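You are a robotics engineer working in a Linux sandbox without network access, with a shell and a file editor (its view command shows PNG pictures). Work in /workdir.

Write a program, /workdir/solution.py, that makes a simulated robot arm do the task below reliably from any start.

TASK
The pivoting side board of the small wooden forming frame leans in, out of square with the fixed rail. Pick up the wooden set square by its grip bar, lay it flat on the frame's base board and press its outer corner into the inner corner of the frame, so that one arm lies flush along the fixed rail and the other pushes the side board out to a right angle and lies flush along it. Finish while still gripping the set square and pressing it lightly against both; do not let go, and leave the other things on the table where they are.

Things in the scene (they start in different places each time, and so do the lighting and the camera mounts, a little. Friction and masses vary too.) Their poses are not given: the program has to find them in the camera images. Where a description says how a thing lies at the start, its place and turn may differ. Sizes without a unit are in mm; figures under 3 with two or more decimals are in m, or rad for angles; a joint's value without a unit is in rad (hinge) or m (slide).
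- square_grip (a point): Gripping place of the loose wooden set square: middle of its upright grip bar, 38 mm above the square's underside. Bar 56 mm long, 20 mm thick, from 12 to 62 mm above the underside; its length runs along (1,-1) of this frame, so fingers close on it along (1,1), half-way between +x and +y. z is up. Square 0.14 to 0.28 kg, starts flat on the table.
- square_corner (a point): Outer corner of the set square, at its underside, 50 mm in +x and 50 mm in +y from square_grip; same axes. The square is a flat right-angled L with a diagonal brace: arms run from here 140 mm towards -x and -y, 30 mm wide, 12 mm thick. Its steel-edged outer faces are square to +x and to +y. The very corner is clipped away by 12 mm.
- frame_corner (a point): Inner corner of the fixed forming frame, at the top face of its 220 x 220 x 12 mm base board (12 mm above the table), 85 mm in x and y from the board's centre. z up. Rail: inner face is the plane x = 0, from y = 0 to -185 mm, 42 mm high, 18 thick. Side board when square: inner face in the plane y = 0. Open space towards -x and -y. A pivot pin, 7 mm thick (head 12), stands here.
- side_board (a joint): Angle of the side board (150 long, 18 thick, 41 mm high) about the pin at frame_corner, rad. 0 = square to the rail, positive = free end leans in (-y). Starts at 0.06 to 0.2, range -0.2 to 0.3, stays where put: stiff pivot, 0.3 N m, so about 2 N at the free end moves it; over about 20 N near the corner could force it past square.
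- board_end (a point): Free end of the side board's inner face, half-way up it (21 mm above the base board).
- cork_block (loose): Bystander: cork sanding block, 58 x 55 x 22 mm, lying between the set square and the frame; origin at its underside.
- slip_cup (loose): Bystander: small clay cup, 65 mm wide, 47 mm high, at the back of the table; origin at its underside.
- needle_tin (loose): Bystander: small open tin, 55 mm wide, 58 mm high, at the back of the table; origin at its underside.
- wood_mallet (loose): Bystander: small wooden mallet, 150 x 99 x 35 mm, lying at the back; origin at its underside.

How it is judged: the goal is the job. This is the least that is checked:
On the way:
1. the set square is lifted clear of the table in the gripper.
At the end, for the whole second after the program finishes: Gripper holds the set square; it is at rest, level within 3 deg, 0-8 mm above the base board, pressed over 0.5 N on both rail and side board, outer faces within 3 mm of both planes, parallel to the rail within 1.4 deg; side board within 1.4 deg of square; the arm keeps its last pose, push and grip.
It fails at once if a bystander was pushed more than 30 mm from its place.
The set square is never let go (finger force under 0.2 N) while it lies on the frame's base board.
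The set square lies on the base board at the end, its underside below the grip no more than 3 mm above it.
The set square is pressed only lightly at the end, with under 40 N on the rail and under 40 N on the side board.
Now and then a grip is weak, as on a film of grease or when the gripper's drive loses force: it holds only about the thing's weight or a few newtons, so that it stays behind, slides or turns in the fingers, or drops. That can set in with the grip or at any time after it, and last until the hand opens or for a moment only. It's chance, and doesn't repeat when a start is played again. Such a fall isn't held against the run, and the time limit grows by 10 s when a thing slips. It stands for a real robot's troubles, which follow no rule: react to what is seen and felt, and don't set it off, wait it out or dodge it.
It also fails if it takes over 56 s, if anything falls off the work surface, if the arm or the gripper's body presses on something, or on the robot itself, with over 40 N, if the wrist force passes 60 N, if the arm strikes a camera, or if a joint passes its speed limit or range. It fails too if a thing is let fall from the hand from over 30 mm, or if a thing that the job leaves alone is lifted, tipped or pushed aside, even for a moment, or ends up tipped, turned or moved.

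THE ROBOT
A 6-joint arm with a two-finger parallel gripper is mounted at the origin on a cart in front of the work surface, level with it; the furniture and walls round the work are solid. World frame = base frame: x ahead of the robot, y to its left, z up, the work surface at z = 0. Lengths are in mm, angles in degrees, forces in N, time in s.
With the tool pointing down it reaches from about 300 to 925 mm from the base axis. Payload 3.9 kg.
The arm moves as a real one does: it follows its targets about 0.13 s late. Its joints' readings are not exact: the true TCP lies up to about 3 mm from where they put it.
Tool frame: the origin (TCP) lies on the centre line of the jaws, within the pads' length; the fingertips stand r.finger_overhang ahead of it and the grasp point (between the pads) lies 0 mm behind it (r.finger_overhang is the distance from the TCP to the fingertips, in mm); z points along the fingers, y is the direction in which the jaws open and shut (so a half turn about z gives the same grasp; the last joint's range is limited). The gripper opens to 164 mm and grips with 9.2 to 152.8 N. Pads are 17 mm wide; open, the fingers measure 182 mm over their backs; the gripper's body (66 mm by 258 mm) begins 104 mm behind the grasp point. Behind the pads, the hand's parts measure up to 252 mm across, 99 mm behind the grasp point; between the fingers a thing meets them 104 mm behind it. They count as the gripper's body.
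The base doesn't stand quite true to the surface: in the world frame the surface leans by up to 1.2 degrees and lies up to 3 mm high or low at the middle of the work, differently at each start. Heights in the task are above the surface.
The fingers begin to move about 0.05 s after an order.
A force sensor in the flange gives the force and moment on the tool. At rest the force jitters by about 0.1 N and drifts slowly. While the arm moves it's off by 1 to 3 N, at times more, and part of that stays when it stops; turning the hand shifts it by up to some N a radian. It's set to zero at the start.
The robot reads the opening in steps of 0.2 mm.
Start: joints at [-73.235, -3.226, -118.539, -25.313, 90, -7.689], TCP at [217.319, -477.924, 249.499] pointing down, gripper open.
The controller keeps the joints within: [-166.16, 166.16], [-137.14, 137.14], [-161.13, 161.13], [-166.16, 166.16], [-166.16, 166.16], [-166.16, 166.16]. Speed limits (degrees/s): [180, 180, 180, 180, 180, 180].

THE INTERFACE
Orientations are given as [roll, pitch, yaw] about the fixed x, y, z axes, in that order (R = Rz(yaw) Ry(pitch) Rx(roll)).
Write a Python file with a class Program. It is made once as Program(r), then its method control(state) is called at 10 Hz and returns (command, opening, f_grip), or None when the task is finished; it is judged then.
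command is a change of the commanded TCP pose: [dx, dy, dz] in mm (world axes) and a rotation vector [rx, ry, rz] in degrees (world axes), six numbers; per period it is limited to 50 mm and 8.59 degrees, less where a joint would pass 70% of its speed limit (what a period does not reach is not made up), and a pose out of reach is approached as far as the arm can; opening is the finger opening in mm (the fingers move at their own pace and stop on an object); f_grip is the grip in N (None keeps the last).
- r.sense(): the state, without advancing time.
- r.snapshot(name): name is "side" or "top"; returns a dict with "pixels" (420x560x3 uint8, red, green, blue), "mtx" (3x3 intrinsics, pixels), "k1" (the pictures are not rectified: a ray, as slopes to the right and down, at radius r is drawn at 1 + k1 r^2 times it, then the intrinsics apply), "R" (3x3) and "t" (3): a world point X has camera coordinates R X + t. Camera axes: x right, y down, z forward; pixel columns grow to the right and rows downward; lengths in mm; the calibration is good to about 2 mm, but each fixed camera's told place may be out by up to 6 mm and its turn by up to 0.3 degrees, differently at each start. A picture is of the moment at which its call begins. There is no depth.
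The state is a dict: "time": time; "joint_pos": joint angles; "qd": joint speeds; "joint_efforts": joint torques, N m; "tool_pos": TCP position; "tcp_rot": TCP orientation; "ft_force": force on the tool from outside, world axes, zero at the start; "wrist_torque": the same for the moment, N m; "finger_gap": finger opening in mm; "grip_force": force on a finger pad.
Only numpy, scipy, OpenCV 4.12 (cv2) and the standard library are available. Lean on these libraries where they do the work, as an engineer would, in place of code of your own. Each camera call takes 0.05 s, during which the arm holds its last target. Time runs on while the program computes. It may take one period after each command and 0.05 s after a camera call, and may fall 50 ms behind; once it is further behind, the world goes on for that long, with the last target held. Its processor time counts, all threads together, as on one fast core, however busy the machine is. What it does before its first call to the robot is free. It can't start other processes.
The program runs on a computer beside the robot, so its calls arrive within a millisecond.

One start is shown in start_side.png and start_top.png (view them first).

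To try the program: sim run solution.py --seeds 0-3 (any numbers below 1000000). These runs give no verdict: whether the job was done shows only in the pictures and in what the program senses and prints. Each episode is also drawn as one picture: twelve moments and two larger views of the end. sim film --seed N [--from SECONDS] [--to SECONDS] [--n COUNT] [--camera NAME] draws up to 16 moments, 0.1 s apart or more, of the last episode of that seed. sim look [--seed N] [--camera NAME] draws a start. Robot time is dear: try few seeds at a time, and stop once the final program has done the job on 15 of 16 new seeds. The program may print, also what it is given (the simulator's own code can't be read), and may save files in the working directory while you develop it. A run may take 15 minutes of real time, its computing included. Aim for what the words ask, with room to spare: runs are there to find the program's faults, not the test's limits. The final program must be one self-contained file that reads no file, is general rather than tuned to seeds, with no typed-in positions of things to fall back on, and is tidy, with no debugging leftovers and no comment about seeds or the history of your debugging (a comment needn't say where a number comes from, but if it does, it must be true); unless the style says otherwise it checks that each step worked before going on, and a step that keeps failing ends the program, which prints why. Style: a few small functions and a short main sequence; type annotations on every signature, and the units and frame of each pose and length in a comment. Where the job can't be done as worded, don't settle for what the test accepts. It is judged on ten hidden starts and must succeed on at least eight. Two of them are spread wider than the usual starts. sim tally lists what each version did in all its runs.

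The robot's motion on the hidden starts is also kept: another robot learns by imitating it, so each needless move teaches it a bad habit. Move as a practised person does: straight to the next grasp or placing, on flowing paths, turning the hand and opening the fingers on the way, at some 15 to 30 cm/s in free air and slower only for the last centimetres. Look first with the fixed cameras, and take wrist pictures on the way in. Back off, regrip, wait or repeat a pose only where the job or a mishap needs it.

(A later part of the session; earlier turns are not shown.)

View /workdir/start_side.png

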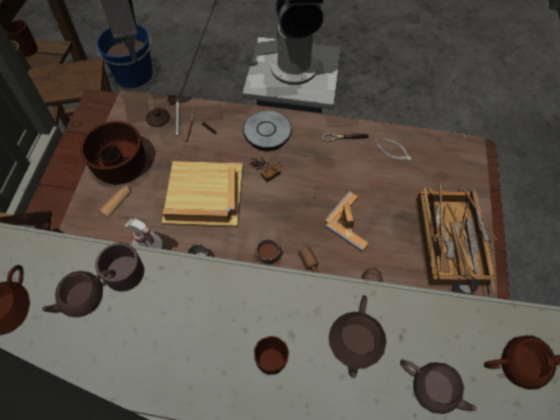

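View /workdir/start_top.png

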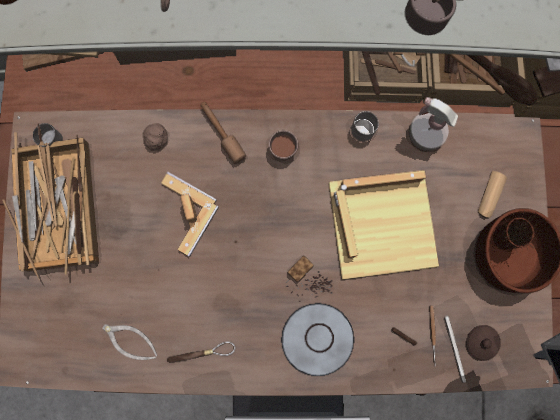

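```bash
cd /workdir; python3 an.py t 2022 7 13 | cut -c1-170; python3 an.py t 4238 7.8 15| cut -c1-170
```

```bash
cd /workdir; python3 an.py t 4289 7.6 13.7 | cut -c1-170; python3 an.py t 0595 9.6 20.3| cut -c1-170
```

```text
7.0 carry_down [-67.6 -95.8  55.4] [0.00 0.00 0.00] e [ 0.2 -0.4  3.7] F [ 0.4  0.3 -1.4] M [-2 26  7] 19.7 50.0
7.1 carry_down [-67.6 -95.8  54.0] [0.00 0.00 0.00] e [ 0.2 -0.3  3.7] F [ 0.2  0.1 -1.2] M [-3 -1 18] 19.7 50.0
7.2 carry_down [-67.6 -95.8  52.6] [0.00 0.00 0.00] e [ 0.2 -0.3  3.6] F [ 0.1  0.1 -1.2] M [-11  22  -6] 19.7 50.0
7.3 carry_down [-67.6 -95.8  51.2] [0.00 0.00 0.00] e [ 0.2 -0.3  3.6] F [ 0.4  0.4 -0.9] M [-6  9  0] 19.7 50.0
7.4 carry_down [-67.6 -95.8  49.8] [0.00 0.00 0.00] e [ 0.2 -0.3  3.6] F [ 0.1  0.4 -1.4] M [ 4 10  1] 19.7 50.0
7.5 lay_flat [-67.7 -95.9  50.9] [0.12 -0.22 0.00] e [ 0.4 -0.2  1.2] F [-1.3 -1.3  2.6] M [-184  165   18] 19.7 50.0
7.6 lay_flat [-67.8 -96.1  50.7] [0.38 -0.36 0.00] e [1.1 0.4 1.2] F [-1.8 -1.6  7.5] M [-67 441  61] 19.7 50.0
7.7 lay_flat [-67.8 -96.2  50.4] [0.52 -0.39 0.00] e [0.9 0.4 1.5] F [ 0.5 -0.0  3.4] M [139 -66 -52] 19.7 50.0
7.8 lay_flat [-67.7 -96.3  50.1] [0.62 -0.34 0.00] e [0.3 0.4 1.5] F [0.9 0.2 4.2] M [107 -63 -46] 19.7 50.0
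7.9 lay_flat [-67.7 -96.4  50.1] [0.82 -0.30 0.00] e [0.3 0.4 1.3] F [-0.9 -1.1  8.9] M [-97 439 -26] 19.7 50.0
8.0 lay_flat [-67.6 -96.5  50.4] [0.96 -0.24 0.00] e [0.3 0.6 1.0] F [-3.1 -1.8 12.2] M [-358 1065    6] 19.7 50.0
8.1 press_home [-68.5 -94.0  50.9] [0.96 -0.24 0.04] e [ 1.3 -1.9  0.5] F [-4.7 -1.7 15.1] M [-514 1403   -8] 19.7 50.0
8.2 press_home [-68.5 -91.5  51.5] [0.96 -0.24 0.08] e [ 1.4 -4.4 -0.1] F [-4.3 -2.5 15.7] M [-883 1250    6] 19.7 50.0
8.3 press_home [-68.3 -89.0  51.8] [0.96 -0.24 0.06] e [ 0.9 -6.4 -0.4] F [ 1.1 -2.0  9.2] M [-764 -150  -21] 19.7 50.0
8.4 press_home [-68.2 -86.5  51.8] [0.96 -0.24 0.06] e [-0.1 -7.1 -0.4] F [ 0.6 -1.2  3.0] M [-308   -5   -2] 19.7 50.0
8.5 press_home [-68.0 -84.0  51.7] [0.96 -0.24 0.06] e [-0.7 -6.9 -0.3] F [-0.1 -1.1 -0.3] M [-63   0   5] 19.7 50.0
8.6 press_home [-67.9 -81.5  51.6] [0.96 -0.24 0.06] e [-0.8 -6.6 -0.0] F [ 0.4 -0.2 -2.1] M [-26  -4   6] 19.7 50.0
8.7 press_home [-67.7 -79.1  51.4] [0.96 -0.24 0.06] e [-0.7 -6.2  0.2] F [ 0.3 -0.5 -1.9] M [-19   5  -2] 19.7 50.0
8.8 press_home [-67.6 -76.9  51.3] [0.96 -0.24 0.06] e [-0.4 -5.8  0.4] F [-0.6  0.0 -1.8] M [-30 -11  -3] 19.7 50.0
8.9 press_home [-67.5 -74.8  51.2] [0.96 -0.24 0.09] e [-0.3 -5.3  0.6] F [-0.6 -0.9 -1.3] M [-236    1   68] 19.7 50.0
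9.0 press_home [-67.4 -73.0  51.1] [0.96 -0.24 0.16] e [-0.2 -5.0  0.5] F [-0.6 -2.8 -0.4] M [-692  160  198] 19.7 50.0
9.1 press_home [-67.2 -71.2  51.0] [0.96 -0.24 0.24] e [-0.1 -4.6  0.6] F [-0.5 -2.4  0.1] M [-719  176  195] 19.7 50.0
9.2 press_home [-67.1 -69.6  50.9] [0.96 -0.24 0.30] e [-0.1 -4.2  0.6] F [-0.2 -3.3  0.1] M [-742  201  194] 19.7 50.0
9.3 press_home [-67.0 -68.2  50.9] [0.96 -0.24 0.37] e [ 0.0 -3.8  0.7] F [-1.0 -3.0  0.8] M [-767  216  179] 19.7 50.0
9.4 press_home [-66.9 -66.8  50.9] [0.96 -0.24 0.44] e [ 0.1 -3.5  0.7] F [-0.5 -3.5  2.1] M [-832  261  178] 19.7 50.0
9.5 press_home [-66.7 -65.6  50.9] [0.96 -0.24 0.50] e [ 0.1 -3.2  0.7] F [-0.5 -3.6  2.7] M [-909  269  180] 19.7 50.0
9.6 press_home [-66.6 -64.5  51.0] [0.96 -0.24 0.57] e [ 0.2 -3.0  0.6] F [-0.5 -3.5  3.5] M [-957  269  186] 19.7 50.0
9.7 press_home [-66.5 -63.4  51.0] [0.96 -0.24 0.63] e [ 0.1 -2.8  0.6] F [-0.5 -3.5  3.4] M [-967  262  180] 19.7 50.0
9.8 press_home [-66.3 -62.5  51.1] [0.96 -0.24 0.69] e [ 0.1 -2.6  0.5] F [-0.6 -3.7  3.7] M [-987  238  161] 19.7 50.0
9.9 press_home [-66.2 -61.6  51.2] [0.96 -0.24 0.76] e [ 0.1 -2.4  0.5] F [-1.0 -4.0  3.6] M [-966  236  170] 19.7 50.0
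10.0 press_home [-66.1 -60.8  51.2] [0.96 -0.24 0.83] e [ 0.0 -2.3  0.4] F [-0.8 -3.3  3.7] M [-944  232  180] 19.7 50.0
10.1 press_home [-66.0 -60.0  51.3] [0.96 -0.24 0.89] e [-0.0 -2.2  0.4] F [-0.8 -3.2  3.1] M [-905  215  170] 19.7 50.0
10.2 press_home [-65.9 -59.2  51.3] [0.96 -0.24 0.96] e [-0.1 -2.2  0.3] F [-0.3 -3.2  2.6] M [-881  198  186] 19.7 50.0
10.3 press_home [-65.7 -58.4  51.3] [0.96 -0.24 1.03] e [-0.2 -2.2  0.3] F [-0.9 -3.4  2.0] M [-844  200  188] 19.7 50.0
10.4 press_home [-65.6 -57.6  51.3] [0.96 -0.24 1.09] e [-0.1 -2.2  0.4] F [-0.7 -2.9  1.6] M [-819  185  171] 19.7 50.0
10.5 press_home [-65.5 -56.8  51.3] [0.96 -0.24 1.16] e [-0.2 -2.3  0.3] F [-0.5 -2.8  1.5] M [-796  187  184] 19.7 50.0
10.6 press_home [-65.4 -56.0  51.4] [0.96 -0.24 1.20] e [-0.1 -2.3  0.3] F [-2.1 -5.9  3.6] M [-1477   488    85] 19.7 50.0
10.7 press_home [-65.4 -56.5  51.6] [0.96 -0.24 1.20] e [ 0.1 -1.5  0.1] F [-3.9 -9.6  7.3] M [-2403  1059   -82] 19.7 50.0
10.8 press_home [-65.3 -56.5  51.8] [0.96 -0.24 1.20] e [ 0.3 -1.3 -0.1] F [ -3.8 -10.3   7.0] M [-2574   976  -129] 19.7 50.0
10.9 press_home [-65.1 -56.5  52.0] [0.96 -0.24 1.20] e [ 0.1 -1.3 -0.4] F [ -3.4 -10.4   8.1] M [-2582   933  -120] 19.7 50.0
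11.0 press_home [-65.0 -56.7  52.4] [0.96 -0.24 1.20] e [ 0.1 -1.1 -0.7] F [ -4.5 -11.6  10.0] M [-2735  1192  -122] 19.7 50.0
11.1 press_home [-64.9 -56.7  52.6] [0.96 -0.24 1.20] e [-0.1 -1.1 -0.9] F [-3.1 -9.8  7.8] M [-2315   822  -124] 19.7 50.0
11.2 press_home [-64.7 -56.4  52.7] [0.96 -0.24 1.20] e [-0.3 -1.3 -0.9] F [-1.3 -6.4  3.3] M [-1481   361  -151] 19.7 50.0
11.3 press_home [-64.5 -56.2  52.7] [0.96 -0.24 1.20] e [-0.5 -1.5 -0.9] F [-1.1 -5.9  2.4] M [-1453   334  -152] 19.7 50.0
11.4 press_home [-64.4 -56.1  52.7] [0.96 -0.24 1.20] e [-0.6 -1.6 -1.0] F [-3.0 -8.0  3.5] M [-1973   717  -138] 19.7 50.0
11.5 press_home [-64.2 -56.1  52.8] [0.96 -0.24 1.20] e [-0.7 -1.6 -1.0] F [-3.3 -9.1  4.2] M [-2318   830  -140] 19.7 50.0
11.6 press_home [-64.1 -56.0  52.9] [0.96 -0.24 1.20] e [-0.7 -1.6 -1.0] F [-3.3 -9.0  3.2] M [-2380   768  -134] 19.7 50.0
11.7 press_home [-63.9 -56.0  52.9] [0.96 -0.24 1.20] e [-0.8 -1.6 -1.0] F [-2.8 -9.0  2.3] M [-2411   727  -148] 19.7 50.0
11.8 press_home [-63.8 -55.9  52.9] [0.96 -0.24 1.20] e [-0.9 -1.7 -1.0] F [-3.0 -9.1  1.6] M [-2435   693  -160] 19.7 50.0
11.9 press_home [-63.7 -55.9  52.9] [0.96 -0.24 1.20] e [-1.0 -1.7 -0.9] F [-2.9 -8.4  0.7] M [-2410   633  -176] 19.7 50.0
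12.0 press_home [-63.5 -55.7  52.8] [0.96 -0.24 1.20] e [-1.0 -1.8 -0.7] F [-2.6 -8.0 -0.3] M [-2411   569  -183] 19.7 50.0
12.1 press_home [-63.3 -55.7  52.6] [0.96 -0.24 1.20] e [-1.1 -1.8 -0.6] F [-1.9 -8.5 -1.1] M [-2462   520  -186] 19.7 50.0
12.2 press_home [-63.2 -55.6  52.6] [0.96 -0.24 1.20] e [-1.1 -1.8 -0.6] F [-2.4 -9.3  0.0] M [-2587   604  -199] 19.7 50.0
12.3 press_home [-63.0 -55.6  52.5] [0.96 -0.24 1.20] e [-1.0 -1.7 -0.5] F [-2.8 -9.8  1.1] M [-2663   661  -179] 19.7 50.0
12.4 press_home [-62.9 -55.7  52.5] [0.96 -0.24 1.20] e [-0.9 -1.5 -0.5] F [ -3.1 -10.1   1.4] M [-2690   722  -196] 19.7 50.0
12.5 press_home [-62.7 -55.7  52.5] [0.96 -0.24 1.20] e [-0.9 -1.5 -0.5] F [ -3.1 -10.0   2.0] M [-2717   739  -194] 19.7 50.0
12.6 press_home [-62.6 -55.7  52.5] [0.96 -0.24 1.20] e [-1.0 -1.4 -0.6] F [ -3.5 -10.2   2.0] M [-2746   744  -195] 19.7 50.0
12.7 press_home [-62.5 -55.7  52.5] [0.96 -0.24 1.20] e [-1.0 -1.3 -0.6] F [-3.3 -9.6  1.6] M [-2643   781  -196] 19.7 50.0
12.8 press_home [-62.3 -55.7  52.5] [0.96 -0.24 1.20] e [-1.0 -1.4 -0.5] F [ -3.4 -10.0   1.7] M [-2607   779  -194] 19.7 50.0
12.9 press_home [-62.2 -55.7  52.5] [0.96 -0.24 1.20] e [-1.0 -1.3 -0.5] F [-3.2 -9.8  1.9] M [-2615   794  -197] 19.7 50.0
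7.8 carry_down [-67.4 -82.7  51.9] [0.00 0.00 -180.00] e [ 0.2 -0.4  3.6] F [ -8.0 -10.6  -2.2] M [ 99 -56 234] 19.7 49.8
7.9 carry_down [-67.4 -82.7  50.5] [0.00 0.00 -180.00] e [ 0.2 -0.4  3.6] F [ -8.1 -10.4  -2.0] M [104 -65 231] 19.7 49.8
8.0 carry_down [-67.4 -82.7  49.1] [0.00 0.00 -180.00] e [ 0.2 -0.4  3.6] F [ -8.2 -10.7  -1.7] M [103 -54 239] 19.7 49.8
8.1 carry_down [-67.4 -82.7  47.7] [0.00 0.00 -180.00] e [ 0.2 -0.4  3.6] F [ -8.2 -10.4  -1.8] M [ 98 -51 233] 19.7 49.8
8.2 carry_down [-67.4 -82.7  46.3] [0.00 0.00 -180.00] e [ 0.1 -0.4  3.6] F [ -7.6 -10.3  -2.1] M [ 91 -61 219] 19.7 49.8
8.3 carry_down [-67.4 -82.7  44.9] [0.00 0.00 -180.00] e [ 0.2 -0.4  3.6] F [ -7.6 -10.2  -2.0] M [108 -56 225] 19.7 49.8
8.4 carry_down [-67.4 -82.7  43.5] [0.00 0.00 -180.00] e [ 0.2 -0.3  3.6] F [ -7.6 -10.5  -1.8] M [106 -41 239] 19.7 49.8
8.5 lay_flat [-67.5 -82.6  44.7] [-0.14 -0.05 -180.00] e [ 0.3 -0.4  1.0] F [ -8.6 -10.0   0.8] M [-24  76 173] 19.7 49.8
8.6 lay_flat [-67.5 -82.4  43.9] [-0.44 -0.10 -180.00] e [ 0.7 -0.5  1.2] F [ -9.4 -10.2   3.3] M [-520  249   57] 19.7 49.8
8.7 lay_flat [-67.6 -82.2  43.2] [-0.74 -0.16 -180.00] e [ 0.7 -0.7  1.9] F [ -8.7 -10.7   2.8] M [-463   45  124] 19.7 49.8
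8.8 lay_flat [-67.7 -82.1  42.5] [-1.02 -0.24 -180.00] e [ 0.5 -0.8  2.2] F [ -7.8 -10.7   2.7] M [-399 -211  213] 19.7 49.8
8.9 lay_flat [-67.6 -81.9  41.8] [-1.32 -0.18 -180.00] e [ 0.5 -0.8  2.3] F [ -7.4 -10.4   3.4] M [-445 -116  196] 19.7 49.8
9.0 lay_flat [-67.6 -81.7  41.6] [-1.62 -0.16 -180.00] e [ 0.5 -0.8  1.8] F [ -6.5 -10.5   6.9] M [-449 -422  230] 19.7 49.8
9.1 lay_flat [-67.5 -81.5  41.8] [-1.92 0.07 -180.00] e [ 0.5 -0.9  1.4] F [ -9.3 -11.4  14.2] M [-850  649  192] 19.7 49.8
9.2 lay_flat [-67.4 -81.2  42.5] [-2.22 0.27 -180.00] e [ 0.5 -1.0  0.7] F [-13.2 -13.4  20.0] M [-1256  1679   162] 19.7 49.8
9.3 lay_flat [-67.5 -81.2  43.4] [-2.23 0.12 -180.00] e [ 0.8 -0.8 -0.2] F [-13.6 -14.5  21.5] M [-1047  1312   200] 19.7 49.8
9.4 lay_flat [-67.7 -81.5  43.3] [-1.95 -0.18 -180.00] e [ 1.0 -0.3  0.0] F [ -7.0 -12.6  10.2] M [ -62 -685  164] 19.7 49.9
9.5 lay_flat [-67.8 -81.6  42.8] [-1.72 -0.32 -180.00] e [0.8 0.1 0.6] F [ -5.9 -10.5   3.7] M [ 414 -733  186] 19.7 49.8
9.6 lay_flat [-67.7 -81.7  42.2] [-1.51 -0.33 -180.00] e [0.2 0.4 1.2] F [ -6.6 -10.8   1.3] M [ 259 -360  204] 19.7 49.8
9.7 lay_flat [-67.7 -81.8  42.0] [-1.49 -0.25 -180.00] e [-0.3  0.4  1.2] F [ -9.1 -10.4   4.0] M [ 82 442 199] 19.7 49.8
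9.8 lay_flat [-67.6 -81.6  42.0] [-1.69 -0.11 -180.00] e [-0.1  0.2  1.2] F [-10.7  -9.8   8.2] M [-79 913 175] 19.7 49.8
9.9 lay_flat [-67.5 -81.5  42.1] [-1.91 0.12 -180.00] e [-0.1  0.0  1.1] F [-11.2  -9.9  11.6] M [-166 1183  165] 19.7 49.8
10.0 lay_flat [-67.5 -81.3  42.9] [-2.20 0.18 -180.00] e [ 0.0 -0.1  0.2] F [-14.9 -10.3  20.6] M [-337 1946  149] 19.7 49.8
10.1 press_home [-68.4 -78.8  43.5] [-2.20 0.18 -179.97] e [ 1.2 -2.6 -0.3] F [-12.2 -10.4  16.1] M [  37 1039  201] 19.7 49.8
10.2 press_home [-68.2 -76.4  43.7] [-2.20 0.18 179.99] e [ 0.9 -4.8 -0.4] F [ -5.5 -11.2   6.4] M [ 233 -820  169] 19.7 49.9
10.3 press_home [-68.0 -74.3  43.9] [-2.20 0.18 179.96] e [ 0.1 -5.8 -0.5] F [ -6.9 -12.5   6.8] M [-101 -467  153] 19.7 49.9
10.4 press_home [-67.8 -72.3  44.0] [-2.20 0.18 179.94] e [-0.6 -5.7 -0.5] F [ -7.2 -12.0   3.1] M [   1 -282  177] 19.7 49.8
10.5 press_home [-67.7 -70.5  43.9] [-2.20 0.18 179.94] e [-1.1 -5.3 -0.2] F [ -7.4 -11.4  -1.7] M [217 -40 232] 19.7 49.8
10.6 press_home [-67.5 -68.8  43.8] [-2.20 0.18 179.94] e [-1.0 -4.6  0.2] F [ -8.0 -10.6  -2.3] M [231 -47 241] 19.7 49.8
10.7 press_home [-67.4 -67.2  43.7] [-2.20 0.18 179.95] e [-0.7 -4.1  0.5] F [ -8.0 -10.6  -1.5] M [231 -48 239] 19.7 49.8
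10.8 press_home [-67.2 -65.8  43.6] [-2.20 0.18 179.95] e [-0.5 -3.7  0.5] F [ -7.6 -10.7  -2.1] M [227 -34 235] 19.7 49.8
10.9 press_home [-67.1 -64.5  43.4] [-2.20 0.18 179.96] e [-0.4 -3.4  0.7] F [ -8.0 -10.7  -2.3] M [215 -56 242] 19.7 49.8
11.0 press_home [-66.9 -63.3  43.3] [-2.20 0.18 179.96] e [-0.3 -3.1  0.7] F [ -7.6 -11.0  -2.0] M [226 -55 244] 19.7 49.8
11.1 press_home [-66.8 -62.2  43.2] [-2.20 0.18 179.97] e [-0.2 -2.9  0.7] F [ -7.5 -11.1  -1.4] M [234 -47 247] 19.7 49.8
11.2 press_home [-66.6 -61.2  43.1] [-2.20 0.18 -179.98] e [-0.2 -3.0  0.7] F [ -7.5 -12.9  -1.4] M [-313   44  402] 19.7 49.7
11.3 press_home [-66.4 -60.3  43.0] [-2.20 0.18 -179.91] e [-0.2 -3.1  0.6] F [ -7.9 -13.5  -1.5] M [-368   92  423] 19.7 49.7
11.4 press_home [-66.3 -59.4  42.9] [-2.20 0.18 -179.85] e [-0.2 -2.9  0.6] F [ -7.9 -12.9  -2.2] M [-377   95  416] 19.7 49.7
11.5 press_home [-66.1 -58.6  42.7] [-2.20 0.18 -179.78] e [-0.1 -2.7  0.7] F [ -7.7 -13.3  -1.9] M [-380   95  435] 19.7 49.8
11.6 press_home [-66.0 -57.8  42.6] [-2.20 0.18 -179.71] e [-0.0 -2.6  0.8] F [ -8.0 -13.4  -1.5] M [-381   81  422] 19.7 49.8
11.7 press_home [-65.9 -57.0  42.6] [-2.20 0.18 -179.64] e [ 0.0 -2.4  0.8] F [ -8.3 -13.2  -0.6] M [-413   78  414] 19.7 49.8
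11.8 press_home [-65.7 -56.2  42.5] [-2.20 0.18 -179.58] e [ 0.0 -2.3  0.8] F [ -8.3 -13.4  -0.4] M [-450   48  406] 19.7 49.8
11.9 press_home [-65.6 -55.4  42.5] [-2.20 0.18 -179.51] e [ 0.0 -2.3  0.7] F [ -8.2 -13.7   0.0] M [-474   46  404] 19.7 49.8
12.0 press_home [-65.5 -54.6  42.5] [-2.20 0.18 -179.45] e [ 0.1 -2.2  0.7] F [ -8.2 -13.4   0.7] M [-493   24  397] 19.7 49.8
12.1 press_home [-65.3 -53.8  42.5] [-2.20 0.18 -179.39] e [ 0.1 -2.2  0.7] F [ -8.3 -13.7   0.8] M [-509   14  388] 19.7 49.8
12.2 press_home [-65.2 -53.0  42.5] [-2.20 0.18 -179.34] e [ 0.1 -2.2  0.7] F [ -7.8 -13.6   1.4] M [-542    5  395] 19.7 49.8
12.3 press_home [-65.0 -52.2  42.5] [-2.20 0.18 -179.28] e [ 0.1 -2.2  0.7] F [ -8.3 -13.8   1.3] M [-560  -13  391] 19.7 49.8
12.4 press_home [-64.9 -51.4  42.5] [-2.20 0.18 -179.22] e [ 0.1 -2.2  0.6] F [ -8.2 -14.1   2.2] M [-568  -33  381] 19.7 49.8
12.5 press_home [-64.8 -50.6  42.6] [-2.20 0.18 -179.16] e [-0.0 -2.2  0.5] F [ -8.4 -13.6   2.3] M [-580  -26  387] 19.7 49.8
12.6 press_home [-64.7 -49.8  42.8] [-2.20 0.18 -179.15] e [ 0.0 -2.4  0.3] F [-10.9 -18.7   6.2] M [-1710   619   176] 19.7 49.8
12.7 press_home [-64.7 -50.3  43.0] [-2.20 0.18 -179.15] e [ 0.1 -1.7  0.1] F [-11.2 -20.3   6.5] M [-2149   693    88] 19.7 49.8
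12.8 press_home [-64.5 -50.3  43.2] [-2.20 0.18 -179.15] e [ 0.1 -1.5  0.0] F [-10.4 -20.6   5.6] M [-2285   541    40] 19.7 49.9
12.9 press_home [-64.4 -50.4  43.4] [-2.20 0.18 -179.15] e [-0.1 -1.4 -0.3] F [-11.0 -20.8   6.8] M [-2320   594    39] 19.7 49.9
13.0 press_home [-64.2 -50.4  43.7] [-2.20 0.18 -179.15] e [-0.2 -1.4 -0.5] F [-11.2 -20.7   7.7] M [-2298   686    50] 19.7 49.9
13.1 press_home [-64.1 -50.4  44.0] [-2.20 0.18 -179.15] e [-0.2 -1.3 -0.8] F [-11.6 -20.9   8.4] M [-2287   778    64] 19.7 49.9
13.2 press_home [-63.9 -50.4  44.1] [-2.20 0.18 -179.15] e [-0.4 -1.4 -0.9] F [-10.1 -19.3   5.4] M [-1991   447    68] 19.7 49.9
13.3 press_home [-63.7 -50.2  44.2] [-2.20 0.18 -179.15] e [-0.6 -1.5 -0.9] F [ -8.3 -18.1   2.5] M [-1636   135    72] 19.7 49.8
13.4 press_home [-63.5 -50.1  44.3] [-2.20 0.18 -179.15] e [-0.8 -1.6 -0.9] F [ -9.2 -18.5   2.5] M [-1761   312    86] 19.7 49.8
13.5 press_home [-63.4 -50.1  44.4] [-2.20 0.18 -179.15] e [-0.9 -1.6 -1.1] F [-10.9 -19.9   4.0] M [-2135   752    79] 19.7 49.8
13.6 press_home [-63.2 -50.1  44.5] [-2.20 0.18 -179.15] e [-0.9 -1.6 -1.1] F [-10.7 -19.5   2.8] M [-2038   700    95] 19.7 49.8
13.7 press_home [-63.0 -50.0  44.5] [-2.20 0.18 -179.15] e [-1.0 -1.7 -1.1] F [-10.4 -19.1   2.2] M [-2034   664    80] 19.7 49.8
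13.8 press_home [-62.9 -49.9  44.5] [-2.20 0.18 -179.15] e [-1.1 -1.7 -1.1] F [-10.5 -19.2   1.1] M [-2027   621    78] 19.7 49.8
13.9 press_home [-62.7 -49.9  44.5] [-2.20 0.18 -179.15] e [-1.1 -1.8 -1.0] F [-10.1 -19.2   0.2] M [-2051   585    68] 19.7 49.8
14.0 press_home [-62.5 -49.8  44.4] [-2.20 0.18 -179.15] e [-1.2 -1.8 -0.8] F [ -9.8 -19.2  -0.8] M [-2071   543    70] 19.7 49.8
14.1 press_home [-62.3 -49.7  44.3] [-2.20 0.18 -179.15] e [-1.3 -1.8 -0.7] F [ -9.5 -19.2  -2.0] M [-2123   509    63] 19.7 49.8
14.2 press_home [-62.2 -49.7  44.1] [-2.20 0.18 -179.15] e [-1.4 -1.8 -0.5] F [ -9.5 -19.3  -2.0] M [-2177   476    54] 19.7 49.8
14.3 press_home [-62.0 -49.6  44.0] [-2.20 0.18 -179.15] e [-1.3 -1.8 -0.4] F [ -9.7 -19.7  -1.6] M [-2167   471    62] 19.7 49.8
14.4 press_home [-61.8 -49.6  44.0] [-2.20 0.18 -179.15] e [-1.3 -1.8 -0.5] F [-10.1 -19.8  -0.8] M [-2201   517    51] 19.7 49.8
14.5 press_home [-61.6 -49.6  43.9] [-2.20 0.18 -179.15] e [-1.2 -1.7 -0.5] F [-10.3 -19.9  -0.1] M [-2238   587    63] 19.7 49.8
14.6 press_home [-61.5 -49.6  43.9] [-2.20 0.18 -179.15] e [-1.1 -1.6 -0.4] F [-10.7 -20.0   0.5] M [-2249   631    57] 19.7 49.8
14.7 press_home [-61.3 -49.6  43.9] [-2.20 0.18 -179.15] e [-1.1 -1.6 -0.4] F [-10.5 -20.0   1.0] M [-2272   658    55] 19.7 49.8
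14.8 press_home [-61.2 -49.5  43.9] [-2.20 0.18 -179.15] e [-1.1 -1.5 -0.4] F [-10.8 -20.2   0.9] M [-2282   659    56] 19.7 49.8
14.9 press_home [-61.0 -49.5  43.9] [-2.20 0.18 -179.15] e [-1.1 -1.5 -0.4] F [-11.0 -20.1   0.4] M [-2301   658    53] 19.7 49.8
```

```text
7.6 carry_down [-69.9 -85.7  50.6] [0.00 0.00 0.00] e [ 0.1 -0.4  3.6] F [ 0.7  0.4 -2.1] M [ 29  20 -28] 19.7 49.9
7.7 carry_down [-69.9 -85.7  49.2] [0.00 0.00 0.00] e [ 0.1 -0.3  3.6] F [-0.2  0.8 -2.1] M [ 33  24 -34] 19.7 49.9
7.8 carry_down [-69.9 -85.7  47.8] [0.00 0.00 0.00] e [ 0.1 -0.3  3.6] F [ 0.4  1.1 -2.3] M [ 41  24 -33] 19.7 49.9
7.9 carry_down [-69.9 -85.7  46.4] [0.00 0.00 0.00] e [ 0.1 -0.4  3.6] F [ 0.7  0.3 -2.6] M [ 22  15 -27] 19.7 49.9
8.0 carry_down [-69.9 -85.7  45.0] [0.00 0.00 0.00] e [ 0.1 -0.4  3.6] F [ 0.2  0.4 -2.3] M [ -1  25 -17] 19.7 49.9
8.1 lay_flat [-69.9 -85.6  48.6] [-0.06 -0.00 0.00] e [ 1.3 -0.1 -0.2] F [-5.7 -0.7 18.0] M [-453 1665  -35] 19.7 50.0
8.2 press_home [-68.4 -83.1  49.3] [-0.06 -0.00 0.00] e [ 0.5 -2.5 -0.9] F [-3.0  0.0 16.5] M [-313 1108  -35] 19.7 50.0
8.3 press_home [-67.1 -80.7  49.3] [-0.06 -0.00 0.00] e [-2.0 -5.1 -0.9] F [ 1.0 -0.7  2.5] M [-220 -262    1] 19.7 49.9
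8.4 press_home [-65.9 -78.4  49.2] [-0.06 -0.00 0.00] e [-3.3 -5.9 -0.7] F [-0.4  0.0 -1.8] M [-26  -8  -9] 19.7 49.9
8.5 press_home [-64.8 -76.3  49.1] [-0.06 -0.00 0.00] e [-3.2 -5.6  0.2] F [ 0.2  0.1 -2.8] M [36  0 -9] 19.7 49.9
8.6 press_home [-63.7 -74.4  49.0] [-0.06 -0.00 0.00] e [-2.6 -5.2  0.6] F [-0.5 -0.2 -2.8] M [23 -2 10] 19.7 49.9
8.7 press_home [-62.8 -72.7  48.8] [-0.06 -0.00 0.00] e [-2.4 -4.7  0.7] F [-0.1  0.3 -2.4] M [ 32  11 -16] 19.7 49.9
8.8 press_home [-61.9 -71.0  48.7] [-0.06 -0.00 0.00] e [-2.1 -4.3  0.7] F [-0.6  0.0 -2.4] M [49  4 -5] 19.7 49.9
8.9 press_home [-61.1 -69.6  48.6] [-0.06 -0.00 0.00] e [-1.9 -4.0  0.7] F [ 0.1  0.3 -2.7] M [ 41   1 -12] 19.7 49.9
9.0 press_home [-60.3 -68.2  48.5] [-0.06 -0.00 0.00] e [-1.8 -3.7  0.7] F [-0.2  0.1 -2.4] M [28  6  5] 19.7 49.9
9.1 press_home [-59.5 -66.9  48.3] [-0.06 -0.00 0.00] e [-1.7 -3.4  0.7] F [-0.4  0.1 -2.5] M [36 13  0] 19.7 49.9
9.2 press_home [-58.7 -65.8  48.2] [-0.06 -0.00 0.00] e [-1.7 -3.2  0.7] F [-0.1  0.2 -2.4] M [26  7 -1] 19.7 49.9
9.3 press_home [-57.9 -64.7  48.1] [-0.06 -0.00 0.00] e [-1.7 -3.0  0.7] F [-0.0 -0.2 -2.8] M [31 10 11] 19.7 49.9
9.4 press_home [-57.1 -63.7  47.9] [-0.06 -0.00 0.00] e [-1.7 -2.8  0.7] F [-0.1 -0.2 -2.2] M [33 25 -6] 19.7 49.9
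9.5 press_home [-56.3 -62.8  47.8] [-0.06 -0.00 0.00] e [-1.7 -2.5  0.7] F [-0.4  0.3 -2.7] M [ 29   8 -11] 19.7 49.9
9.6 press_home [-55.5 -62.0  47.7] [-0.06 -0.00 0.00] e [-1.7 -2.4  0.7] F [-0.1  0.1 -2.4] M [ 20  11 -15] 19.7 49.9
9.7 press_home [-54.7 -61.2  47.6] [-0.06 -0.00 0.00] e [-1.7 -2.2  0.7] F [-0.2  0.1 -1.6] M [-19  16 -20] 19.7 49.9
9.8 press_home [-53.9 -60.4  47.5] [-0.06 -0.00 0.00] e [-1.5 -2.2  0.8] F [-0.6  0.1 -1.6] M [-26   6 -31] 19.7 49.9
9.9 press_home [-53.1 -59.6  47.5] [-0.06 -0.00 0.00] e [-1.5 -2.2  0.8] F [-1.2 -0.2 -0.1] M [-109   91  -16] 19.7 49.9
10.0 press_home [-52.3 -58.8  47.5] [-0.06 -0.00 0.00] e [-1.4 -2.1  0.8] F [-0.8 -0.5  1.4] M [-186  173  -11] 19.7 49.9
10.1 press_home [-51.5 -58.0  47.6] [-0.06 -0.00 0.00] e [-1.4 -2.2  0.6] F [-2.1 -2.7  3.9] M [-782  386  182] 19.7 49.9
10.2 press_home [-50.7 -57.2  47.8] [-0.06 -0.00 0.00] e [-1.4 -2.4  0.5] F [-1.4 -3.7  3.7] M [-872  368  200] 19.7 49.9
10.3 press_home [-49.9 -56.4  47.9] [-0.06 -0.00 0.00] e [-1.5 -2.4  0.4] F [-1.3 -3.5  3.3] M [-859  305  192] 19.7 49.9
10.4 press_home [-49.1 -55.6  48.0] [-0.06 -0.00 0.00] e [-1.6 -2.4  0.3] F [-1.2 -3.2  3.0] M [-812  242  190] 19.7 49.9
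10.5 press_home [-48.3 -54.8  48.0] [-0.06 -0.00 0.00] e [-1.7 -2.4  0.2] F [-1.3 -2.4  2.1] M [-774  188  179] 19.7 49.9
10.6 press_home [-47.5 -54.0  48.0] [-0.06 -0.00 0.00] e [-1.8 -2.4  0.2] F [-0.8 -2.7  1.6] M [-722  153  188] 19.7 49.9
10.7 press_home [-48.5 -54.6  49.0] [-0.06 -0.00 0.00] e [-0.5 -1.3 -0.9] F [-21.4 -11.5  24.7] M [-3080  5554   119] 19.7 49.9
10.8 press_home [-49.0 -54.9  50.2] [-0.06 -0.00 0.00] e [ 0.0 -1.1 -2.1] F [-24.8 -13.5  30.6] M [-3550  6547   -77] 19.7 50.0
10.9 press_home [-48.8 -54.5  50.1] [-0.06 -0.00 0.00] e [-0.3 -1.2 -1.8] F [ 0.3 -2.3 -1.8] M [-639 -107   69] 19.7 50.0
11.0 press_home [-48.6 -54.0  50.0] [-0.06 -0.00 0.00] e [-0.8 -1.4 -1.0] F [ 0.3 -2.2 -2.8] M [-637  -56  161] 19.7 50.0
11.1 press_home [-48.3 -53.6  49.8] [-0.06 -0.00 0.00] e [-1.0 -1.6 -0.5] F [-0.1 -2.0 -3.2] M [-626    1  177] 19.7 50.0
11.2 press_home [-48.1 -53.2  49.7] [-0.06 -0.00 0.00] e [-1.0 -1.6 -0.1] F [-1.0 -1.9 -3.1] M [-689  369   68] 19.7 50.0
11.3 press_home [-48.0 -52.8  49.5] [-0.06 -0.00 0.00] e [-1.0 -1.5  0.3] F [-3.2 -2.7 -3.5] M [-816  921    0] 19.7 50.0
11.4 press_home [-47.9 -52.4  49.3] [-0.06 -0.00 0.00] e [-1.0 -1.4  0.6] F [-5.7 -3.5 -3.4] M [-965 1608   -6] 19.7 50.0
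11.5 press_home [-47.9 -52.1  49.2] [-0.06 -0.00 0.00] e [-1.0 -1.3  0.5] F [-6.1 -3.5 -2.2] M [-976 1861   -7] 19.7 50.0
11.6 press_home [-47.9 -51.7  49.1] [-0.06 -0.00 0.00] e [-1.0 -1.3  0.5] F [-6.8 -3.5 -1.6] M [-982 1980  -15] 19.7 50.0
11.7 press_home [-47.8 -51.4  49.0] [-0.06 -0.00 0.00] e [-1.1 -1.2  0.4] F [-6.6 -3.4 -1.8] M [-977 2003   -3] 19.7 50.0
11.8 press_home [-47.8 -51.0  48.9] [-0.06 -0.00 0.00] e [-1.0 -1.2  0.4] F [-7.0 -3.6 -1.9] M [-994 2007   -1] 19.7 50.0
11.9 press_home [-47.8 -50.7  48.8] [-0.06 -0.00 0.00] e [-1.1 -1.2  0.4] F [-6.8 -3.7 -1.9] M [-1008  2019    -7] 19.7 50.0
12.0 press_home [-47.8 -50.4  48.7] [-0.06 -0.00 0.00] e [-1.1 -1.3  0.3] F [-7.1 -3.6 -2.1] M [-1008  2016   -10] 19.7 50.0
12.1 press_home [-47.8 -50.0  48.6] [-0.06 -0.00 0.00] e [-1.1 -1.3  0.4] F [-7.1 -3.4 -2.1] M [-999 2011    0] 19.7 50.0
12.2 press_home [-47.7 -49.7  48.5] [-0.06 -0.00 0.00] e [-1.1 -1.3  0.3] F [-6.8 -3.4 -2.0] M [-989 1982  -17] 19.7 50.0
12.3 press_home [-47.7 -49.3  48.4] [-0.06 -0.00 0.00] e [-1.2 -1.3  0.3] F [-6.5 -3.5 -2.0] M [-989 1969  -17] 19.7 50.0
12.4 press_home [-47.7 -49.0  48.3] [-0.06 -0.00 0.00] e [-1.2 -1.3  0.3] F [-6.9 -3.5 -1.7] M [-1044  2030   -39] 19.7 50.0
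12.5 press_home [-47.7 -48.7  48.3] [-0.06 -0.00 0.00] e [-1.2 -1.3  0.1] F [-9.1 -4.7  1.3] M [-1362  2575   -23] 19.7 50.0
12.6 press_home [-47.8 -48.5  48.4] [-0.06 -0.00 0.00] e [-1.2 -1.2  0.0] F [-10.2  -5.6   2.7] M [-1493  2856   -27] 19.7 50.0
12.7 press_home [-47.8 -48.2  48.4] [-0.06 -0.00 0.00] e [-1.1 -1.2 -0.0] F [-8.9 -4.5  1.0] M [-1352  2529   -28] 19.7 50.0
12.8 press_home [-47.8 -47.9  48.3] [-0.06 -0.00 0.00] e [-1.1 -1.2  0.1] F [-7.5 -4.2 -1.2] M [-1165  2130     3] 19.7 50.0
12.9 press_home [-47.8 -47.6  48.2] [-0.06 -0.00 0.00] e [-1.1 -1.2  0.2] F [-7.6 -4.1 -1.9] M [-1128  2095     1] 19.7 50.0
13.0 press_home [-47.8 -47.3  48.2] [-0.06 -0.00 0.00] e [-1.1 -1.1  0.2] F [-8.8 -5.0  0.3] M [-1261  2424     2] 19.7 50.0
13.1 press_home [-47.9 -47.1  48.3] [-0.06 -0.00 0.00] e [-1.0 -1.1  0.2] F [-9.4 -5.3  2.1] M [-1412  2639   -21] 19.7 50.0
13.2 press_home [-48.0 -46.9  48.4] [-0.06 -0.00 0.00] e [-1.0 -1.1 -0.0] F [-10.3  -7.3   3.0] M [-1971  2856   -10] 19.7 50.0
13.3 press_home [-48.0 -46.9  48.4] [-0.06 -0.00 0.00] e [-0.9 -1.2 -0.0] F [-9.7 -7.8  1.9] M [-2053  2707    -7] 19.7 50.0
13.4 press_home [-48.1 -46.8  48.5] [-0.06 -0.00 0.00] e [-0.9 -1.3 -0.1] F [-9.5 -8.0  2.2] M [-2127  2594     5] 19.7 50.0
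13.5 press_home [-48.1 -46.7  48.5] [-0.06 -0.00 0.00] e [-0.8 -1.3 -0.1] F [-8.8 -8.0  1.8] M [-2156  2469    -1] 19.7 50.0
13.6 press_home [-48.1 -46.6  48.6] [-0.06 -0.00 0.00] e [-0.8 -1.4 -0.1] F [-8.6 -8.1  1.8] M [-2208  2398   -10] 19.7 50.0
9.6 carry_down [-70.6 -96.3  48.0] [0.00 0.00 -180.00] e [ 0.1 -0.4  3.6] F [-7.1  0.8 -0.7] M [ 43 251  33] 19.7 49.6
9.7 carry_down [-70.6 -96.3  46.6] [0.00 0.00 -180.00] e [ 0.2 -0.4  3.6] F [-7.3  1.6 -0.3] M [ 74 262  35] 19.7 49.6
9.8 carry_down [-70.6 -96.3  45.2] [0.00 0.00 -180.00] e [ 0.1 -0.4  3.6] F [-7.4  1.2 -1.2] M [ 69 253  42] 19.7 49.6
9.9 carry_down [-70.6 -96.3  43.8] [0.00 0.00 -180.00] e [ 0.1 -0.3  3.5] F [-7.4  0.8 -0.8] M [ 53 237  46] 19.7 49.6
10.0 lay_flat [-70.7 -96.3  45.8] [0.12 -0.23 -180.00] e [ 0.8 -0.6  0.7] F [-10.2   2.3   7.3] M [567 743 175] 19.7 49.5
10.1 lay_flat [-70.9 -96.5  45.7] [0.36 -0.49 -180.00] e [ 1.4 -0.6  0.7] F [-10.5   2.9   9.8] M [928 782 233] 19.7 49.6
10.2 lay_flat [-71.0 -96.6  45.3] [0.50 -0.70 -180.00] e [ 1.4 -0.5  1.0] F [-7.1  2.1  5.5] M [543 -98  67] 19.7 49.6
10.3 lay_flat [-71.1 -96.7  44.8] [0.65 -0.85 -180.00] e [ 1.1 -0.4  1.3] F [-5.6  1.2  3.6] M [ 309 -401  -16] 19.7 49.6
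10.4 lay_flat [-71.2 -96.8  44.4] [0.67 -1.06 -180.00] e [ 0.9 -0.4  1.5] F [-6.1  1.7  3.7] M [ 260 -384  -18] 19.7 49.6
10.5 lay_flat [-71.3 -96.8  43.7] [0.79 -1.22 -180.00] e [ 0.7 -0.5  1.9] F [-6.1  1.0  2.5] M [ 213 -310  -22] 19.7 49.6
10.6 lay_flat [-71.4 -96.9  43.4] [0.90 -1.32 -180.00] e [ 0.5 -0.4  2.1] F [-6.2  1.1  3.3] M [ 215 -169   -7] 19.7 49.6
10.7 lay_flat [-71.5 -97.0  43.1] [1.04 -1.58 -180.00] e [ 0.7 -0.5  2.0] F [-9.2  1.8  7.8] M [485 415  84] 19.7 49.6
10.8 lay_flat [-71.7 -97.2  43.0] [1.25 -1.85 -180.00] e [ 0.8 -0.6  1.9] F [-10.4   2.1   9.8] M [672 742 173] 19.7 49.6
10.9 lay_flat [-71.8 -97.3  43.2] [1.46 -2.03 -180.00] e [ 0.9 -0.5  1.6] F [-12.0   3.3  13.2] M [ 975 1292  184] 19.7 49.6
11.0 lay_flat [-71.7 -97.2  43.3] [1.28 -1.78 -180.00] e [ 0.8 -0.6  1.5] F [-9.0  4.9 12.3] M [ 776 1074  116] 19.7 49.7
11.1 lay_flat [-71.5 -97.0  43.6] [0.99 -1.49 -180.00] e [ 0.6 -0.9  1.2] F [-10.1   5.9  16.0] M [ 888 1421   96] 19.7 49.8
11.2 lay_flat [-71.3 -96.8  43.8] [0.74 -1.19 -180.00] e [ 0.4 -1.1  1.0] F [-6.8  4.7 15.0] M [624 641  49] 19.7 49.7
11.3 lay_flat [-71.3 -96.8  44.0] [0.81 -1.12 -180.00] e [ 0.4 -1.0  0.8] F [-5.2  2.0 10.9] M [ 377 -222   87] 19.7 49.6
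11.4 lay_flat [-71.4 -97.1  44.0] [1.10 -1.41 -180.00] e [ 0.5 -0.8  0.8] F [-8.2  1.7 13.5] M [678 115 142] 19.7 49.6
11.5 lay_flat [-71.6 -97.3  44.0] [1.40 -1.71 -180.00] e [ 0.7 -0.5  0.8] F [-7.2  1.8 12.6] M [ 761 -166  130] 19.7 49.6
11.6 lay_flat [-71.8 -97.4  44.0] [1.58 -2.01 -180.00] e [ 0.9 -0.4  0.8] F [-10.3   2.4  12.2] M [714 549 157] 19.7 49.6
11.7 lay_flat [-71.7 -97.3  44.0] [1.39 -1.84 -180.00] e [ 0.8 -0.6  0.8] F [-6.8  3.8 10.7] M [468 349 132] 19.7 49.6
11.8 lay_flat [-71.6 -97.1  44.1] [1.10 -1.63 -180.00] e [ 0.6 -0.8  0.8] F [-8.0  4.6 12.6] M [554 752 104] 19.7 49.7
11.9 lay_flat [-71.4 -96.9  44.0] [0.86 -1.33 -180.00] e [ 0.4 -1.0  0.9] F [-6.4  4.2 11.3] M [491 432  66] 19.7 49.7
12.0 lay_flat [-71.3 -96.8  44.0] [0.76 -1.13 -180.00] e [ 0.0 -1.1  0.8] F [-4.1  2.0  8.4] M [ 127 -342   29] 19.7 49.6
12.1 lay_flat [-71.4 -97.0  43.9] [1.02 -1.30 -180.00] e [ 0.1 -0.9  1.0] F [-6.8  0.8  9.8] M [349 -98  83] 19.7 49.6
12.2 lay_flat [-71.5 -97.2  43.8] [1.32 -1.60 -180.00] e [ 0.3 -0.7  0.9] F [-10.3   1.5  13.3] M [762 559 142] 19.7 49.6
12.3 lay_flat [-71.7 -97.4  43.9] [1.62 -1.90 -180.00] e [ 0.5 -0.5  0.9] F [-11.6   2.0  14.0] M [793 991 177] 19.7 49.6
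12.4 lay_flat [-71.8 -97.4  44.4] [1.60 -2.01 -180.00] e [ 0.7 -0.5  0.4] F [-12.6   4.3  15.9] M [ 913 1556  174] 19.7 49.6
12.5 lay_flat [-71.7 -97.2  44.6] [1.34 -1.83 -180.00] e [ 0.6 -0.8  0.3] F [-9.7  4.4 13.3] M [ 542 1162  128] 19.7 49.7
12.6 lay_flat [-71.6 -97.1  44.4] [1.20 -1.68 -180.00] e [ 0.4 -0.9  0.5] F [-6.6  1.4  7.5] M [-97 275  58] 19.7 49.7
12.7 lay_flat [-71.5 -97.1  44.2] [1.08 -1.54 -180.00] e [ 0.2 -1.0  0.7] F [-5.1  1.8  5.8] M [  52 -167   36] 19.7 49.6
12.8 lay_flat [-71.4 -97.0  44.0] [0.99 -1.36 -180.00] e [-0.2 -1.1  0.9] F [-4.7  1.5  5.7] M [ -13 -190   45] 19.7 49.6
12.9 lay_flat [-71.4 -97.0  43.9] [1.04 -1.31 -180.00] e [-0.3 -1.1  0.9] F [-5.1  0.6  6.4] M [ -19 -251   75] 19.7 49.6
13.0 lay_flat [-71.4 -97.1  43.9] [1.22 -1.43 -180.00] e [-0.2 -0.9  0.9] F [-8.0  1.1  8.9] M [328 305 107] 19.7 49.6
13.1 lay_flat [-71.6 -97.3  44.1] [1.42 -1.66 -180.00] e [-0.1 -0.9  0.7] F [-11.3   2.5  13.5] M [ 754 1034  152] 19.7 49.6
13.2 lay_flat [-71.7 -97.4  44.4] [1.56 -1.83 -180.00] e [ 0.1 -0.8  0.4] F [-12.2   2.4  14.1] M [ 639 1368  161] 19.7 49.6
13.3 press_home [-70.2 -94.9  44.8] [1.56 -1.83 -180.00] e [-1.4 -3.2 -0.0] F [-10.9   3.6  11.7] M [ 460 1272  122] 19.7 49.6
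13.4 press_home [-68.7 -92.4  45.1] [1.56 -1.83 -180.00] e [-2.8 -5.8 -0.3] F [-9.9  1.0  9.2] M [-313 1198  115] 19.7 49.7
13.5 press_home [-67.4 -89.9  45.3] [1.56 -1.83 -180.00] e [-3.9 -7.7 -0.5] F [-8.6 -2.5  7.4] M [-1178   802    70] 19.7 49.7
13.6 press_home [-66.3 -87.4  45.4] [1.56 -1.83 -180.00] e [-4.2 -8.0 -0.6] F [-8.2 -1.4  5.8] M [-993  756   40] 19.7 49.7
13.7 press_home [-65.2 -84.9  45.5] [1.56 -1.83 -180.00] e [-4.2 -8.0 -0.6] F [-8.9 -0.8  4.8] M [-851  708   48] 19.7 49.7
13.8 press_home [-64.2 -82.4  45.5] [1.56 -1.83 -180.00] e [-3.8 -7.4 -0.5] F [-7.6 -0.5  2.3] M [-694  550   22] 19.7 49.6
13.9 press_home [-63.2 -79.9  45.4] [1.56 -1.83 -180.00] e [-3.1 -6.5 -0.2] F [-7.5  0.2  0.6] M [-418  337   19] 19.7 49.6
14.0 press_home [-62.4 -77.4  45.3] [1.56 -1.83 -180.00] e [-2.6 -6.0  0.1] F [-7.1  0.2 -0.3] M [-287  324   11] 19.7 49.6
14.1 press_home [-61.6 -74.9  45.2] [1.56 -1.83 -180.00] e [-2.3 -5.7  0.4] F [-7.2  1.1 -1.1] M [-148  338   36] 19.7 49.6
14.2 press_home [-60.8 -72.6  45.1] [1.56 -1.83 -180.00] e [-2.1 -5.5  0.5] F [-8.1 -1.8 -1.1] M [-857  509  257] 19.7 49.6
14.3 press_home [-60.0 -70.5  45.0] [1.56 -1.83 -180.00] e [-2.0 -5.5  0.6] F [-7.6 -1.3 -0.7] M [-899  493  241] 19.7 49.6
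14.4 press_home [-59.2 -68.5  44.9] [1.56 -1.83 -180.00] e [-1.8 -5.1  0.7] F [-7.7 -1.9 -0.4] M [-989  491  236] 19.7 49.6
14.5 press_home [-58.4 -66.7  44.8] [1.56 -1.83 -180.00] e [-1.7 -4.8  0.8] F [-8.0 -2.0 -0.2] M [-970  412  199] 19.7 49.6
14.6 press_home [-57.6 -65.1  44.7] [1.56 -1.83 -180.00] e [-1.6 -4.6  0.8] F [-7.6 -1.8  1.2] M [-1104   524   231] 19.7 49.6
14.7 press_home [-56.8 -63.6  44.7] [1.56 -1.83 -180.00] e [-1.5 -4.4  0.8] F [-8.2 -2.3  2.5] M [-1224   643   242] 19.7 49.6
14.8 press_home [-56.0 -62.2  44.8] [1.56 -1.83 -180.00] e [-1.5 -4.2  0.8] F [-8.9 -2.6  3.2] M [-1343   756   243] 19.7 49.6
14.9 press_home [-55.2 -60.9  44.8] [1.56 -1.83 -180.00] e [-1.5 -3.9  0.7] F [-8.9 -2.7  3.5] M [-1386   808   240] 19.7 49.6
15.0 press_home [-54.4 -59.7  44.9] [1.56 -1.83 -180.00] e [-1.4 -3.7  0.7] F [-9.1 -3.1  3.6] M [-1368   834   245] 19.7 49.6
15.1 press_home [-53.6 -58.6  44.9] [1.56 -1.83 -180.00] e [-1.4 -3.4  0.7] F [-9.4 -3.3  4.1] M [-1443   879   248] 19.7 49.7
15.2 press_home [-52.8 -57.6  45.0] [1.56 -1.83 -180.00] e [-1.4 -3.1  0.6] F [-9.1 -3.4  4.8] M [-1530   924   251] 19.7 49.7
15.3 press_home [-52.0 -56.7  45.1] [1.56 -1.83 -180.00] e [-1.5 -2.9  0.5] F [-9.5 -3.6  4.7] M [-1557   941   253] 19.7 49.7
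15.4 press_home [-52.5 -55.8  45.3] [1.56 -1.83 -179.95] e [-0.5 -3.0  0.3] F [-11.8  -4.3   6.2] M [-1867  1807    71] 19.7 49.7
15.5 press_home [-52.6 -55.0  45.5] [1.56 -1.83 -179.89] e [-0.3 -3.5  0.0] F [-14.9  -6.6   7.6] M [-2292  2395    10] 19.7 49.7
15.6 press_home [-52.7 -55.5  45.8] [1.56 -1.83 -179.89] e [-0.1 -2.8 -0.2] F [-16.8  -8.1   9.5] M [-2494  2884    -5] 19.7 49.7
15.7 press_home [-52.7 -55.4  46.0] [1.56 -1.83 -179.89] e [-0.1 -2.7 -0.4] F [-15.8  -6.6   7.4] M [-2141  2703   -33] 19.7 49.7
15.8 press_home [-52.7 -55.1  46.1] [1.56 -1.83 -179.89] e [-0.2 -2.5 -0.6] F [-13.6  -4.7   4.8] M [-1820  2089   -45] 19.7 49.7
15.9 press_home [-52.6 -54.9  46.1] [1.56 -1.83 -179.89] e [-0.3 -2.3 -0.6] F [-12.8  -4.2   2.8] M [-1701  1879   -38] 19.7 49.7
16.0 press_home [-52.5 -54.6  46.1] [1.56 -1.83 -179.89] e [-0.4 -2.2 -0.6] F [-12.5  -4.2   2.5] M [-1670  1858   -64] 19.7 49.7
16.1 press_home [-52.5 -54.3  46.2] [1.56 -1.83 -179.89] e [-0.4 -2.2 -0.6] F [-13.8  -4.7   2.9] M [-1753  2051   -60] 19.7 49.7
16.2 press_home [-52.4 -54.1  46.2] [1.56 -1.83 -179.89] e [-0.4 -2.1 -0.6] F [-14.7  -5.0   3.5] M [-1882  2273   -39] 19.7 49.7
16.3 press_home [-52.4 -53.9  46.3] [1.56 -1.83 -179.89] e [-0.5 -2.1 -0.7] F [-14.5  -5.4   3.5] M [-1896  2313   -35] 19.7 49.7
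16.4 press_home [-52.4 -53.7  46.3] [1.56 -1.83 -179.89] e [-0.4 -2.1 -0.7] F [-14.5  -5.1   3.0] M [-1848  2243   -35] 19.7 49.7
16.5 press_home [-52.4 -53.4  46.3] [1.56 -1.83 -179.89] e [-0.5 -2.1 -0.8] F [-14.8  -4.7   3.0] M [-1813  2225   -33] 19.7 49.7
16.6 press_home [-52.4 -53.2  46.4] [1.56 -1.83 -179.89] e [-0.5 -2.1 -0.8] F [-14.5  -4.9   2.9] M [-1806  2205   -29] 19.7 49.7
16.7 press_home [-52.3 -53.0  46.4] [1.56 -1.83 -179.89] e [-0.5 -2.1 -0.8] F [-14.2  -4.7   2.8] M [-1784  2193   -45] 19.7 49.7
16.8 press_home [-52.3 -52.7  46.4] [1.56 -1.83 -179.89] e [-0.5 -2.1 -0.7] F [-14.3  -4.7   2.8] M [-1790  2224   -33] 19.7 49.7
16.9 press_home [-52.3 -52.5  46.4] [1.56 -1.83 -179.89] e [-0.6 -2.1 -0.8] F [-14.3  -4.9   2.8] M [-1802  2274   -23] 19.7 49.7
17.0 press_home [-52.2 -52.2  46.4] [1.56 -1.83 -179.89] e [-0.6 -2.1 -0.8] F [-14.1  -4.4   2.8] M [-1818  2319   -32] 19.7 49.7
17.1 press_home [-52.2 -51.9  46.5] [1.56 -1.83 -179.89] e [-0.6 -2.1 -0.8] F [-14.6  -4.5   3.3] M [-1836  2389   -17] 19.7 49.7
17.2 press_home [-52.2 -51.7  46.5] [1.56 -1.83 -179.89] e [-0.6 -2.1 -0.9] F [-15.1  -4.7   3.3] M [-1844  2413   -11] 19.7 49.7
17.3 press_home [-52.2 -51.4  46.6] [1.56 -1.83 -179.89] e [-0.7 -2.0 -1.0] F [-14.6  -4.3   3.1] M [-1804  2368   -20] 19.7 49.7
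17.4 press_home [-52.1 -51.2  46.6] [1.56 -1.83 -179.89] e [-0.7 -2.1 -1.0] F [-13.8  -4.3   2.6] M [-1769  2295   -22] 19.7 49.7
17.5 press_home [-52.1 -50.9  46.6] [1.56 -1.83 -179.89] e [-0.7 -2.1 -0.9] F [-14.2  -3.9   2.5] M [-1764  2326    -1] 19.7 49.7
17.6 press_home [-52.1 -50.6  46.6] [1.56 -1.83 -179.89] e [-0.7 -2.1 -1.0] F [-14.8  -4.5   2.8] M [-1813  2429   -17] 19.7 49.7
17.7 press_home [-52.1 -50.3  46.6] [1.56 -1.83 -179.89] e [-0.7 -2.0 -1.0] F [-15.3  -4.6   2.3] M [-1839  2463    -8] 19.7 49.7
17.8 press_home [-52.1 -50.1  46.6] [1.56 -1.83 -179.89] e [-0.7 -2.1 -1.0] F [-15.0  -4.0   2.6] M [-1820  2425    -5] 19.7 49.7
17.9 press_home [-52.1 -49.8  46.6] [1.56 -1.83 -179.89] e [-0.7 -2.1 -1.0] F [-14.8  -4.1   2.5] M [-1819  2389   -12] 19.7 49.7
18.0 press_home [-52.0 -49.5  46.7] [1.56 -1.83 -179.89] e [-0.8 -2.0 -1.0] F [-14.7  -4.3   2.6] M [-1799  2328    -1] 19.7 49.7
18.1 press_home [-52.0 -49.2  46.7] [1.56 -1.83 -179.89] e [-0.8 -2.0 -1.0] F [-14.7  -4.4   2.7] M [-1812  2324    -7] 19.7 49.7
18.2 press_home [-52.0 -49.0  46.7] [1.56 -1.83 -179.89] e [-0.8 -1.9 -1.1] F [-14.5  -4.6   2.7] M [-1818  2304    -8] 19.7 49.7
18.3 press_home [-52.0 -48.7  46.7] [1.56 -1.83 -179.89] e [-0.8 -1.9 -1.1] F [-14.7  -4.6   2.5] M [-1816  2297   -15] 19.7 49.7
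18.4 press_home [-52.0 -48.5  46.7] [1.56 -1.83 -179.89] e [-0.8 -1.9 -1.0] F [-14.5  -4.7   2.6] M [-1833  2336   -12] 19.7 49.7
18.5 press_home [-51.9 -48.2  46.7] [1.56 -1.83 -179.89] e [-0.9 -1.9 -1.1] F [-14.6  -4.6   2.7] M [-1845  2342    -3] 19.7 49.7
18.6 press_home [-51.9 -48.1  46.7] [1.56 -1.83 -179.89] e [-0.9 -1.9 -1.1] F [-13.8  -6.2   1.9] M [-2216  2149    -9] 19.7 49.7
18.7 press_home [-51.8 -48.0  46.7] [1.56 -1.83 -179.89] e [-0.9 -2.0 -1.0] F [-13.3  -6.9   1.1] M [-2405  1897   -13] 19.7 49.7
18.8 press_home [-51.7 -47.9  46.6] [1.56 -1.83 -179.89] e [-1.1 -2.1 -1.0] F [-12.3  -7.6   0.5] M [-2596  1732   -27] 19.7 49.7
18.9 press_home [-51.7 -47.8  46.5] [1.56 -1.83 -179.89] e [-1.1 -2.1 -0.8] F [-12.4  -7.8   0.4] M [-2668  1717   -32] 19.7 49.7
19.0 press_home [-51.6 -47.8  46.4] [1.56 -1.83 -179.89] e [-1.2 -2.1 -0.7] F [-12.4  -8.2  -0.1] M [-2734  1718   -26] 19.7 49.7
19.1 press_home [-51.5 -47.8  46.4] [1.56 -1.83 -179.89] e [-1.3 -2.2 -0.7] F [-12.8  -8.5   0.0] M [-2764  1800   -26] 19.7 49.7
19.2 press_home [-51.4 -47.7  46.3] [1.56 -1.83 -179.89] e [-1.3 -2.2 -0.5] F [-13.2  -8.5  -0.2] M [-2766  1891   -16] 19.7 49.7
19.3 press_home [-51.4 -47.7  46.2] [1.56 -1.83 -179.89] e [-1.4 -2.2 -0.5] F [-13.7  -8.4   0.1] M [-2744  2008   -30] 19.7 49.7
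19.4 press_home [-51.3 -47.7  46.1] [1.56 -1.83 -179.89] e [-1.4 -2.3 -0.4] F [-13.9  -8.4   0.1] M [-2741  2144   -22] 19.7 49.7
19.5 press_home [-51.4 -47.6  46.1] [1.56 -1.83 -179.89] e [-1.4 -2.3 -0.4] F [-15.8  -8.1   1.9] M [-2576  2611    -7] 19.7 49.7
19.6 press_home [-51.4 -47.6  46.1] [1.56 -1.83 -179.89] e [-1.3 -2.3 -0.4] F [-17.6  -7.5   3.7] M [-2451  3005    -2] 19.7 49.7
19.7 press_home [-51.5 -47.5  46.2] [1.56 -1.83 -179.89] e [-1.3 -2.4 -0.5] F [-17.7  -7.4   3.6] M [-2477  3045     2] 19.7 49.7
19.8 press_home [-51.6 -47.4  46.2] [1.56 -1.83 -179.89] e [-1.2 -2.5 -0.5] F [-17.7  -7.6   3.1] M [-2507  3038    -3] 19.7 49.7
19.9 press_home [-51.6 -47.3  46.3] [1.56 -1.83 -179.89] e [-1.1 -2.6 -0.6] F [-17.7  -7.9   3.0] M [-2531  3031     9] 19.7 49.7
20.0 press_home [-51.7 -47.3  46.3] [1.56 -1.83 -179.89] e [-1.1 -2.6 -0.6] F [-16.3  -8.5   2.4] M [-2689  2697    -8] 19.7 49.7
20.1 press_home [-51.7 -47.3  46.3] [1.56 -1.83 -179.89] e [-1.1 -2.6 -0.6] F [-15.5  -8.9   2.1] M [-2778  2505   -34] 19.7 49.7
20.2 hold [-51.7 -47.3  46.3] [1.56 -1.83 -179.89] e [-1.1 -2.6 -0.6] F [-15.6  -8.9   1.9] M [-2836  2411   -26] 19.7 49.7
```

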